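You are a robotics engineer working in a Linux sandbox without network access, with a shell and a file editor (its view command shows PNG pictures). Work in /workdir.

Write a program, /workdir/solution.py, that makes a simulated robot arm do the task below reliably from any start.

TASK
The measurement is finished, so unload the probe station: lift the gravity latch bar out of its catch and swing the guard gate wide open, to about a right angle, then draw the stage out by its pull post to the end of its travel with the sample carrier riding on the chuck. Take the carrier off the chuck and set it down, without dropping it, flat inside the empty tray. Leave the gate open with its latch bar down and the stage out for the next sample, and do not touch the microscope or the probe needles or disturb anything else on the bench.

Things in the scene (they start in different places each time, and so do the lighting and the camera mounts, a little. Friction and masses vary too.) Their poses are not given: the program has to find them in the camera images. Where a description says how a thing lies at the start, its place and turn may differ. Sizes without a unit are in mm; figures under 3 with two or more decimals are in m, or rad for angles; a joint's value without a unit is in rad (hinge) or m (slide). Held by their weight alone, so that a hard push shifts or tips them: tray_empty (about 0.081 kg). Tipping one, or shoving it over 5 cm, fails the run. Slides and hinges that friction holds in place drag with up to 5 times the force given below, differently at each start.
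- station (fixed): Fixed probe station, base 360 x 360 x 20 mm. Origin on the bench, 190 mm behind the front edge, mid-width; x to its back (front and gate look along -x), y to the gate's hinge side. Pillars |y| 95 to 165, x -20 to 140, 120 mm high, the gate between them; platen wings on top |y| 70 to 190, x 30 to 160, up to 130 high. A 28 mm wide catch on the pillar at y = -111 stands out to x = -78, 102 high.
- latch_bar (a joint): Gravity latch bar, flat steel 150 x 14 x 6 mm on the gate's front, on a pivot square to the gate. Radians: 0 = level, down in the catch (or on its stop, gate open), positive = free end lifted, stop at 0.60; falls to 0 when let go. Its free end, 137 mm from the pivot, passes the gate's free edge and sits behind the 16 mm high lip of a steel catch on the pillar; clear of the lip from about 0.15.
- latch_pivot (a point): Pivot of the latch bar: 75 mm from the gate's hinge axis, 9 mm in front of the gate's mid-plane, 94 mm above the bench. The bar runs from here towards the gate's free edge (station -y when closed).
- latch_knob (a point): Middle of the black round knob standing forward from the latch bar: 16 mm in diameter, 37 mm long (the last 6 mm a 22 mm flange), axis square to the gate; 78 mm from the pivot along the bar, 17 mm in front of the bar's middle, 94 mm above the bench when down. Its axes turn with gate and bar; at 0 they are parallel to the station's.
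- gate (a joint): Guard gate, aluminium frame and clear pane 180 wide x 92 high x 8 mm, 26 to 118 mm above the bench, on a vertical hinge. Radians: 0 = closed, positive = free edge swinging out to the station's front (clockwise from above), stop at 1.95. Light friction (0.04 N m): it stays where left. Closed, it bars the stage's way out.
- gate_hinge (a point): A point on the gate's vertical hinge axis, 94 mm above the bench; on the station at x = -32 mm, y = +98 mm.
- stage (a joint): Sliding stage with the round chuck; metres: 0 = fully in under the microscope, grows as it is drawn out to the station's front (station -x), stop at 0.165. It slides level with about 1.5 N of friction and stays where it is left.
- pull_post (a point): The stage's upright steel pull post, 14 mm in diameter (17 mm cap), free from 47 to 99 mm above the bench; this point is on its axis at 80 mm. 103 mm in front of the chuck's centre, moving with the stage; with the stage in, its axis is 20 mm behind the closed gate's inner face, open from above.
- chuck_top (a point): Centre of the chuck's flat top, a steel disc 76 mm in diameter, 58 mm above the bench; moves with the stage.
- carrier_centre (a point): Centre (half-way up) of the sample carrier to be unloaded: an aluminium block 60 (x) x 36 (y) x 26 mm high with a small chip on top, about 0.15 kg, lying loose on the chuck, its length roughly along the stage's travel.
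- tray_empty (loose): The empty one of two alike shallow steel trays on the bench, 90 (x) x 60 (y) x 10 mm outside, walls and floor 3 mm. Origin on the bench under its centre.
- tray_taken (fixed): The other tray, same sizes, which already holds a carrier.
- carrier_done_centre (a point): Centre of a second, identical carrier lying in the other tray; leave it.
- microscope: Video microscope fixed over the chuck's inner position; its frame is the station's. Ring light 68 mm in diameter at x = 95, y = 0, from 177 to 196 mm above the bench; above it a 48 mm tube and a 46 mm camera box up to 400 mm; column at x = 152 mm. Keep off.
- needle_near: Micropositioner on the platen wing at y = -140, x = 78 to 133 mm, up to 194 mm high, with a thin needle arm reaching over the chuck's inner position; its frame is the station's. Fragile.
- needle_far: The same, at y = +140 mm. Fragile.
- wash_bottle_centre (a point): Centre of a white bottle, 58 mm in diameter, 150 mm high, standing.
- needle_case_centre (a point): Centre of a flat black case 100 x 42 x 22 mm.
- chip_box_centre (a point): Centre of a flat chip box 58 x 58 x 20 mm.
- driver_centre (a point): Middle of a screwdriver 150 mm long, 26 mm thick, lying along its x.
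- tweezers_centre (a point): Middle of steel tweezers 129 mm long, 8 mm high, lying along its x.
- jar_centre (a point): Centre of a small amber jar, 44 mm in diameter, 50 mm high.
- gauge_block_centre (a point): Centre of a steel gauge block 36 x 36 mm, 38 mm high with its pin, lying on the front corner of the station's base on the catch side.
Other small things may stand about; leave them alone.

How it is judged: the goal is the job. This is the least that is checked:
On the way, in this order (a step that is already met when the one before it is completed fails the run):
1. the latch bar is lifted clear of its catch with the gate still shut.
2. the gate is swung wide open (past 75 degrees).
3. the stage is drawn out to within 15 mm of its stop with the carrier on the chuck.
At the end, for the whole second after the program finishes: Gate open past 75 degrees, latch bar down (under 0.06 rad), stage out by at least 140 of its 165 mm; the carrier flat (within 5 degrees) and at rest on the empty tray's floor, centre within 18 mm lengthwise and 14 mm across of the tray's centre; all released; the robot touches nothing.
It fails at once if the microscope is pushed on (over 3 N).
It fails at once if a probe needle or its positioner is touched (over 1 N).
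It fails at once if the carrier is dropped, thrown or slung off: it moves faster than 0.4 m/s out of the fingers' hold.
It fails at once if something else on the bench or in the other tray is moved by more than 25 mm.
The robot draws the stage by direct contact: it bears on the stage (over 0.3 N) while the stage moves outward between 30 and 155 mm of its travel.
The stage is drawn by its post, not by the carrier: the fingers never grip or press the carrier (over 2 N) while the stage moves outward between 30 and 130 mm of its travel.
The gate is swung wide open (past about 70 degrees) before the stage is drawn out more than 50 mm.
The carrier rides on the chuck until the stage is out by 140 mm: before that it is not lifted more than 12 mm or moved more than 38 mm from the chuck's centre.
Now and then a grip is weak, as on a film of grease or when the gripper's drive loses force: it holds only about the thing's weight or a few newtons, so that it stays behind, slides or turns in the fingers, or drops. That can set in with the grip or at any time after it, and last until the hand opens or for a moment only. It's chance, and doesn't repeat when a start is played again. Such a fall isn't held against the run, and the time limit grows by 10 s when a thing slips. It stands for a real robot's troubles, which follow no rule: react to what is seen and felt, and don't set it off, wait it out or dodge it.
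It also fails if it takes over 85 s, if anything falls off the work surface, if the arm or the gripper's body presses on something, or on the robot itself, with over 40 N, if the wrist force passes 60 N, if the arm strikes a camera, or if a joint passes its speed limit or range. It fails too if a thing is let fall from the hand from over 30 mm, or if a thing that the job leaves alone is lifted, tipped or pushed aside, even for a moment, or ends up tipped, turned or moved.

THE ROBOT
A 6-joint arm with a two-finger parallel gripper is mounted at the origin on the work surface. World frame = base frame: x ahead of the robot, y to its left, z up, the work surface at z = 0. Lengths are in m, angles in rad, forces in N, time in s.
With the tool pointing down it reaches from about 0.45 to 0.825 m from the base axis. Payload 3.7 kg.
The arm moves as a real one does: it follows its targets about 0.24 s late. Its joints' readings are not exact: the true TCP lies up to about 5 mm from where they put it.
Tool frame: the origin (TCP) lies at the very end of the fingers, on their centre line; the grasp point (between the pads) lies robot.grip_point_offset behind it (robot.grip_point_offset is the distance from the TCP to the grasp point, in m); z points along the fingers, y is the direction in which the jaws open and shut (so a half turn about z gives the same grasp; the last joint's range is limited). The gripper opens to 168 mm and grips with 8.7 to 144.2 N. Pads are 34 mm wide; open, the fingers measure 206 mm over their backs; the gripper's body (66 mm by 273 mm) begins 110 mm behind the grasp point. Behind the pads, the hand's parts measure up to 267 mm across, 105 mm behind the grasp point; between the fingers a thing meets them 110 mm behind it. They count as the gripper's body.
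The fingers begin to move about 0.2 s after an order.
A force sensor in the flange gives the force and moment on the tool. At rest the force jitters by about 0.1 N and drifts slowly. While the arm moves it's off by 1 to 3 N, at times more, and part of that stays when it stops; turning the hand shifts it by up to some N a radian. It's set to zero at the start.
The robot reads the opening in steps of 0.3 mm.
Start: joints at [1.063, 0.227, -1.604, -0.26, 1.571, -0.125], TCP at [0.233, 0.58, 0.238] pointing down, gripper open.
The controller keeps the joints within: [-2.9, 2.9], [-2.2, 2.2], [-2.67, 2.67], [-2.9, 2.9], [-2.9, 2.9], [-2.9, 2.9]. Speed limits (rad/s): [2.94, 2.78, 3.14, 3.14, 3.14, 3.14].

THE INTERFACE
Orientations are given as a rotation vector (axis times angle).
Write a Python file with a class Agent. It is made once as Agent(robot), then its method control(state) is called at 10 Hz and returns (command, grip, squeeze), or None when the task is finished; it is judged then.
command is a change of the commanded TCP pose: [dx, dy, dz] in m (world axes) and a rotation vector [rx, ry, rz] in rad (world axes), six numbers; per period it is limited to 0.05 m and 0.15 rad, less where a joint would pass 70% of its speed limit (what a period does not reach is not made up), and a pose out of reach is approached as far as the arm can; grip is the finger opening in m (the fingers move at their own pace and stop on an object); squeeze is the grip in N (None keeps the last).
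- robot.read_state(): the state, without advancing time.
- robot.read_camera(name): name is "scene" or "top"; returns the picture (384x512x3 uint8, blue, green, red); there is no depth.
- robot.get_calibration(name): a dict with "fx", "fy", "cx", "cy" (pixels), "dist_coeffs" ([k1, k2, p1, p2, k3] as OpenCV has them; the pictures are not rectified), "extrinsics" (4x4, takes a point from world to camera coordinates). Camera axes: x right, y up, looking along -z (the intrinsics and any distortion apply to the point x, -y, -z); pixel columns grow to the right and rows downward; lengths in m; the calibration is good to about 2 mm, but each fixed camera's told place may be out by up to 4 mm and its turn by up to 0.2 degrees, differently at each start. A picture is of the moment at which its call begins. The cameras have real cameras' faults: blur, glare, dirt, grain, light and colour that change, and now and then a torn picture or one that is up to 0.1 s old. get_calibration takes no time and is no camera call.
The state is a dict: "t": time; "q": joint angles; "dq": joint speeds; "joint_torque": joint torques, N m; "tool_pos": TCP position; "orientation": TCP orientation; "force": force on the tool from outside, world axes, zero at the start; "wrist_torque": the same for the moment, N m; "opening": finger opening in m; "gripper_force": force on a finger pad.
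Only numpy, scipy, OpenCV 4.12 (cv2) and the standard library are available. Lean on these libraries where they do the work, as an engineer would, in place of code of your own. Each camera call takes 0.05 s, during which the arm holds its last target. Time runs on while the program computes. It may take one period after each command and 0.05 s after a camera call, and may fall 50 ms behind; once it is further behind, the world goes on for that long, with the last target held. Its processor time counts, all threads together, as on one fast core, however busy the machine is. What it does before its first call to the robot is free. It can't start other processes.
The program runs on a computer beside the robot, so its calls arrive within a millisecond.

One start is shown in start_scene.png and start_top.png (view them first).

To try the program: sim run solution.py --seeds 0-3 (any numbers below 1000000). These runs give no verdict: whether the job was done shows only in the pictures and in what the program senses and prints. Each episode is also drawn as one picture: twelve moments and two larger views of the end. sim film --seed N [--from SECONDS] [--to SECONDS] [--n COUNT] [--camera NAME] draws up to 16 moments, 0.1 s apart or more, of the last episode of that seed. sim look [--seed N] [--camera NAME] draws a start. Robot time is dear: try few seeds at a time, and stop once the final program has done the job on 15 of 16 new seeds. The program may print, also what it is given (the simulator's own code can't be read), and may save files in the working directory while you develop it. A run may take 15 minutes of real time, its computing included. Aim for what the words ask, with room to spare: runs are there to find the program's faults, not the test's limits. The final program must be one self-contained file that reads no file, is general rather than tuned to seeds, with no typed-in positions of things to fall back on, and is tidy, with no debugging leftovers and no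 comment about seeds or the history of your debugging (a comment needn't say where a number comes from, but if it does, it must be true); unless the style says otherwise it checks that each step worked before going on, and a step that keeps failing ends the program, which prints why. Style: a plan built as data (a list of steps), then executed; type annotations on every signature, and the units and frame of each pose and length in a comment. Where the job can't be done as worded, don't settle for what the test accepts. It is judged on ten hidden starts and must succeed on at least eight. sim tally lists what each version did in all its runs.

View /workdir/start_scene.png

View /workdir/start_top.png

```bash
cd /workdir; ls -la; sim --help; nproc; python3 -c "import cv2, scipy; print(cv2.__version__, scipy.__version__)"; python3 -c "import matplotlib"
```

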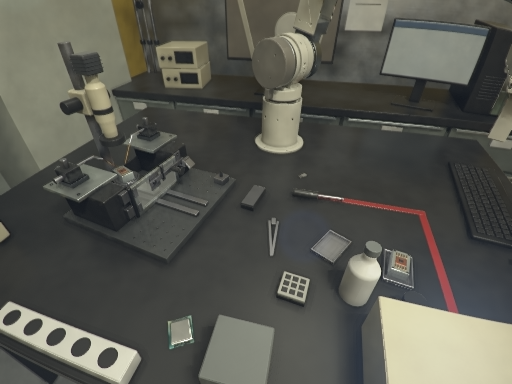

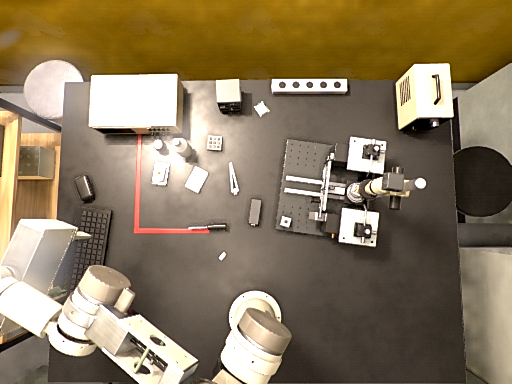

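```text
total 496
drwxr-xr-x  3 agent agent   4096 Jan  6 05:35 .
drwxr-xr-x 23 root  root    4096 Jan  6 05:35 ..
drwxr-xr-x  2 agent agent   4096 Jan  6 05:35 pics
-rw-r--r--  1 agent agent 215868 Jan  1  1970 start_scene.png
-rw-r--r--  1 agent agent 276786 Jan  1  1970 start_top.png
usage: sim [-h] {run,look,film,tally} ...

positional arguments:
  {run,look,film,tally}

options:
  -h, --help            show this help message and exit
4
4.12.0 1.16.1
Traceback (most recent call last):
  File "<string>", line 1, in <module>
    import matplotlib
ModuleNotFoundError: No module named 'matplotlib'
```

```bash
cd /workdir; for c in run look film tally; do sim $c --help; done; ls pics
python3 -c "
import cv2
a=cv2.imread('start_scene.png');cv2.imwrite('/tmp/a.png',cv2.resize(a[90:280,30:260],None,fx=5,fy=5,interpolation=cv2.INTER_CUBIC))
a=cv2.imread('start_top.png');cv2.imwrite('/tmp/b.png',cv2.resize(a[120:260,130:440],None,fx=4,fy=4,interpolation=cv2.INTER_CUBIC))"
```

View /tmp/a.png

View /tmp/b.png

```text
usage: sim run [-h] [--seeds SEEDS] [--film] program

positional arguments:
  program

options:
  -h, --help     show this help message and exit
  --seeds SEEDS
  --film
usage: sim look [-h] [--seed SEED] [--camera CAMERA]

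options:
  -h, --help       show this help message and exit
  --seed SEED
  --camera CAMERA
usage: sim film [-h] [--seed SEED] [--from START] [--to STOP] [--n N]
                [--camera CAMERA]

options:
  -h, --help       show this help message and exit
  --seed SEED
  --from START
  --to STOP
  --n N
  --camera CAMERA
usage: sim tally [-h] [program]

positional arguments:
  program

options:
  -h, --help  show this help message and exit
```

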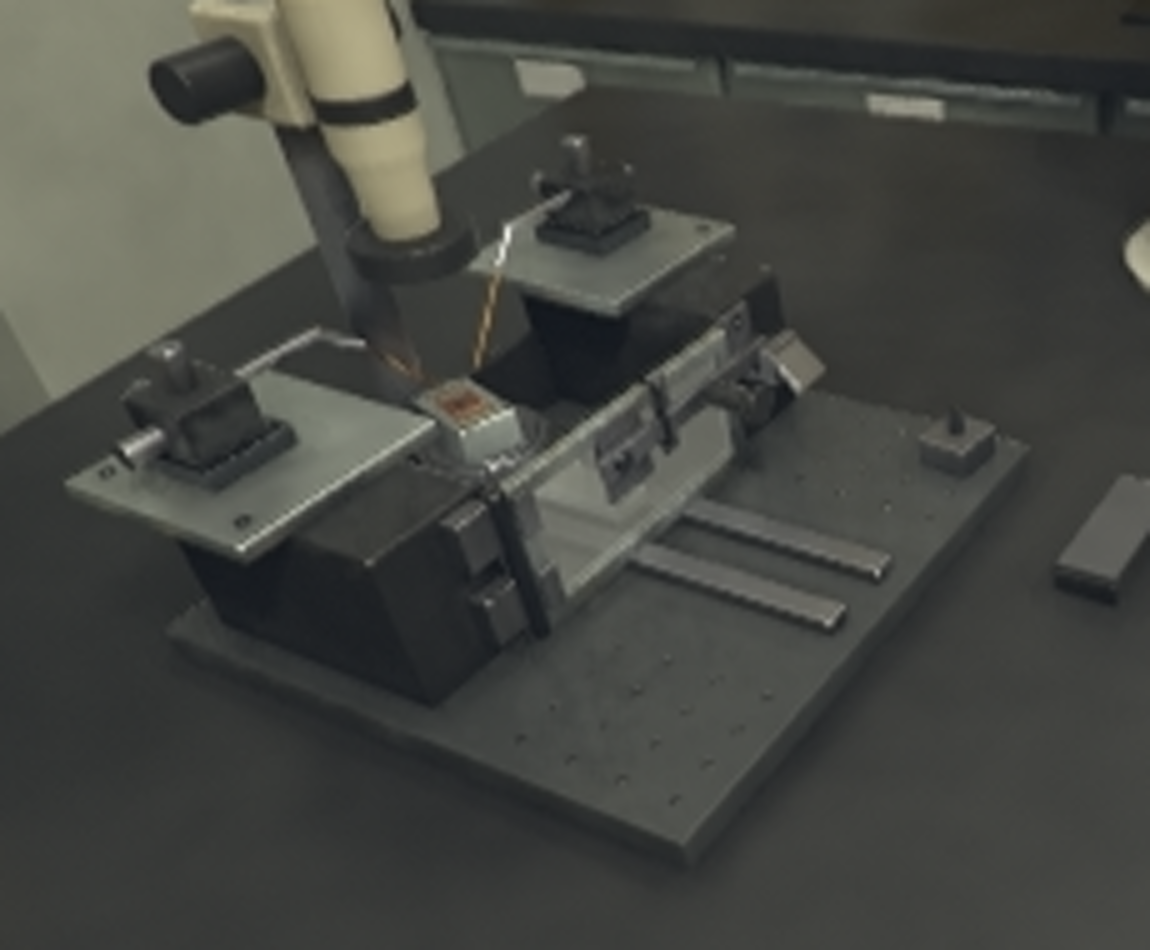

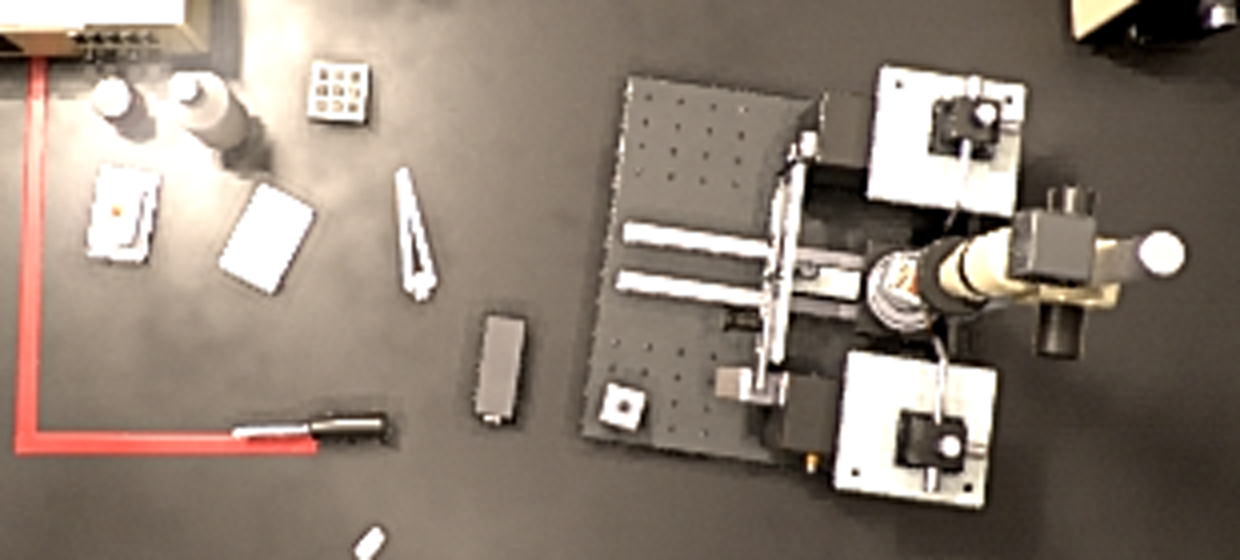

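```bash
cd /workdir; mkdir -p data; cat > grab.py <<'E'
import numpy as np, cv2, pickle, os, glob
class Agent:
    def __init__(s, robot):
        s.r=robot
    def control(s, st):
        r=s.r
        d={'state':st,'gpo':r.grip_point_offset}
        for c in ('scene','top'):
            d[c]=[r.read_camera(c) for i in range(4)]
            d[c+'_cal']=r.get_calibration(c)
        n=len(glob.glob('/workdir/data/g*.pkl'))
        fn='/workdir/data/g%d.pkl'%(os.getpid()*1000+n)
        pickle.dump(d,open(fn,'wb'))
        print(fn, st, d['gpo'], d['scene_cal'], d['top_cal'], [a for a in dir(r) if not a.startswith('_')])
        return None
E
time sim run grab.py --seeds 0; ls data pics; time sim look --seed 1
```

```text
seed 0: ran (1.7 s)
  peaks (forces smoothed over 0.04 s; joint_speed as a share of its limit): {'wrist_N': 0.02, 'joint_speed': 0.0}
  printed:
    /workdir/data/g908000.pkl {'t': 0.0, 'q': array([ 1.06289609,  0.22662102, -1.60494932, -0.25952714,  1.57080117,
           -0.12511035]), 'dq': array([ 0.0002971 , -0.00041833, -0.00041585, -0.0002902 , -0.00051749,
           -0.00018708]), 'joint_torque': array([ 9.37479826e-03, -4.98774939e+01,  3.35552227e+01, -8.76302432e+00,
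           -1.08081397e-02,  4.65909823e-03]), 'tool_pos': array([0.23322028, 0.57938841, 0.23796289]), 'orientation': array([ 2.60299541e+00,  1.75798276e+00, -1.75030523e-03]), 'force': array([0., 0., 0.]), 'wrist_torque': array([-3.20908995e-05, -4.51529208e-04,  2.73134714e-04]), 'gripper_force': 0.0, 'opening': 0.168112} 0.0115 {'fx': 260.848, 'fy': 259.776, 'cx': 240.532, 'cy': 197.212, 'dist_coeffs': array([ 0.023, -0.038,  0.   ,  0.   ,  0.   ]), 'extrinsics': array([[-0.35579598,  0.93454295,  0.00622034,  0.18604239],
           [-0.58181134, -0.22670416,  0.78108949,  0.2184867 ],
           [ 0.73137185,  0.27428943,  0.62438812, -1.09235836],
           [ 0.        ,  0.        ,  0.        ,  1.        ]])} {'fx': 313.264, 'fy': 312.904, 'cx': 255.836, 'cy': 190.708, 'dist_coeffs': array([-0.05389,  0.05909, -0.00084,  0.00067, -0.01916]), 'extrinsics': array([[-0.00591089, -0.99998036,  0.00208292, -0.02815296],
           [ 0.99209935, -0.00560325,  0.12532946, -0.49889893],
           [-0.12531533,  0.00280727,  0.99211299, -1.16087176],
           [ 0.        ,  0.        ,  0.        ,  1.        ]])} ['IKError', 'get_calibration', 'grip_point_offset', 'read_camera', 'read_state']
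1 run
data:
g908000.pkl

pics:
picture: /workdir/pics/look_1.png

real	0m3.386s
user	0m0.016s
sys	0m0.008s

real	0m1.480s
user	0m0.023s
sys	0m0.000s
```

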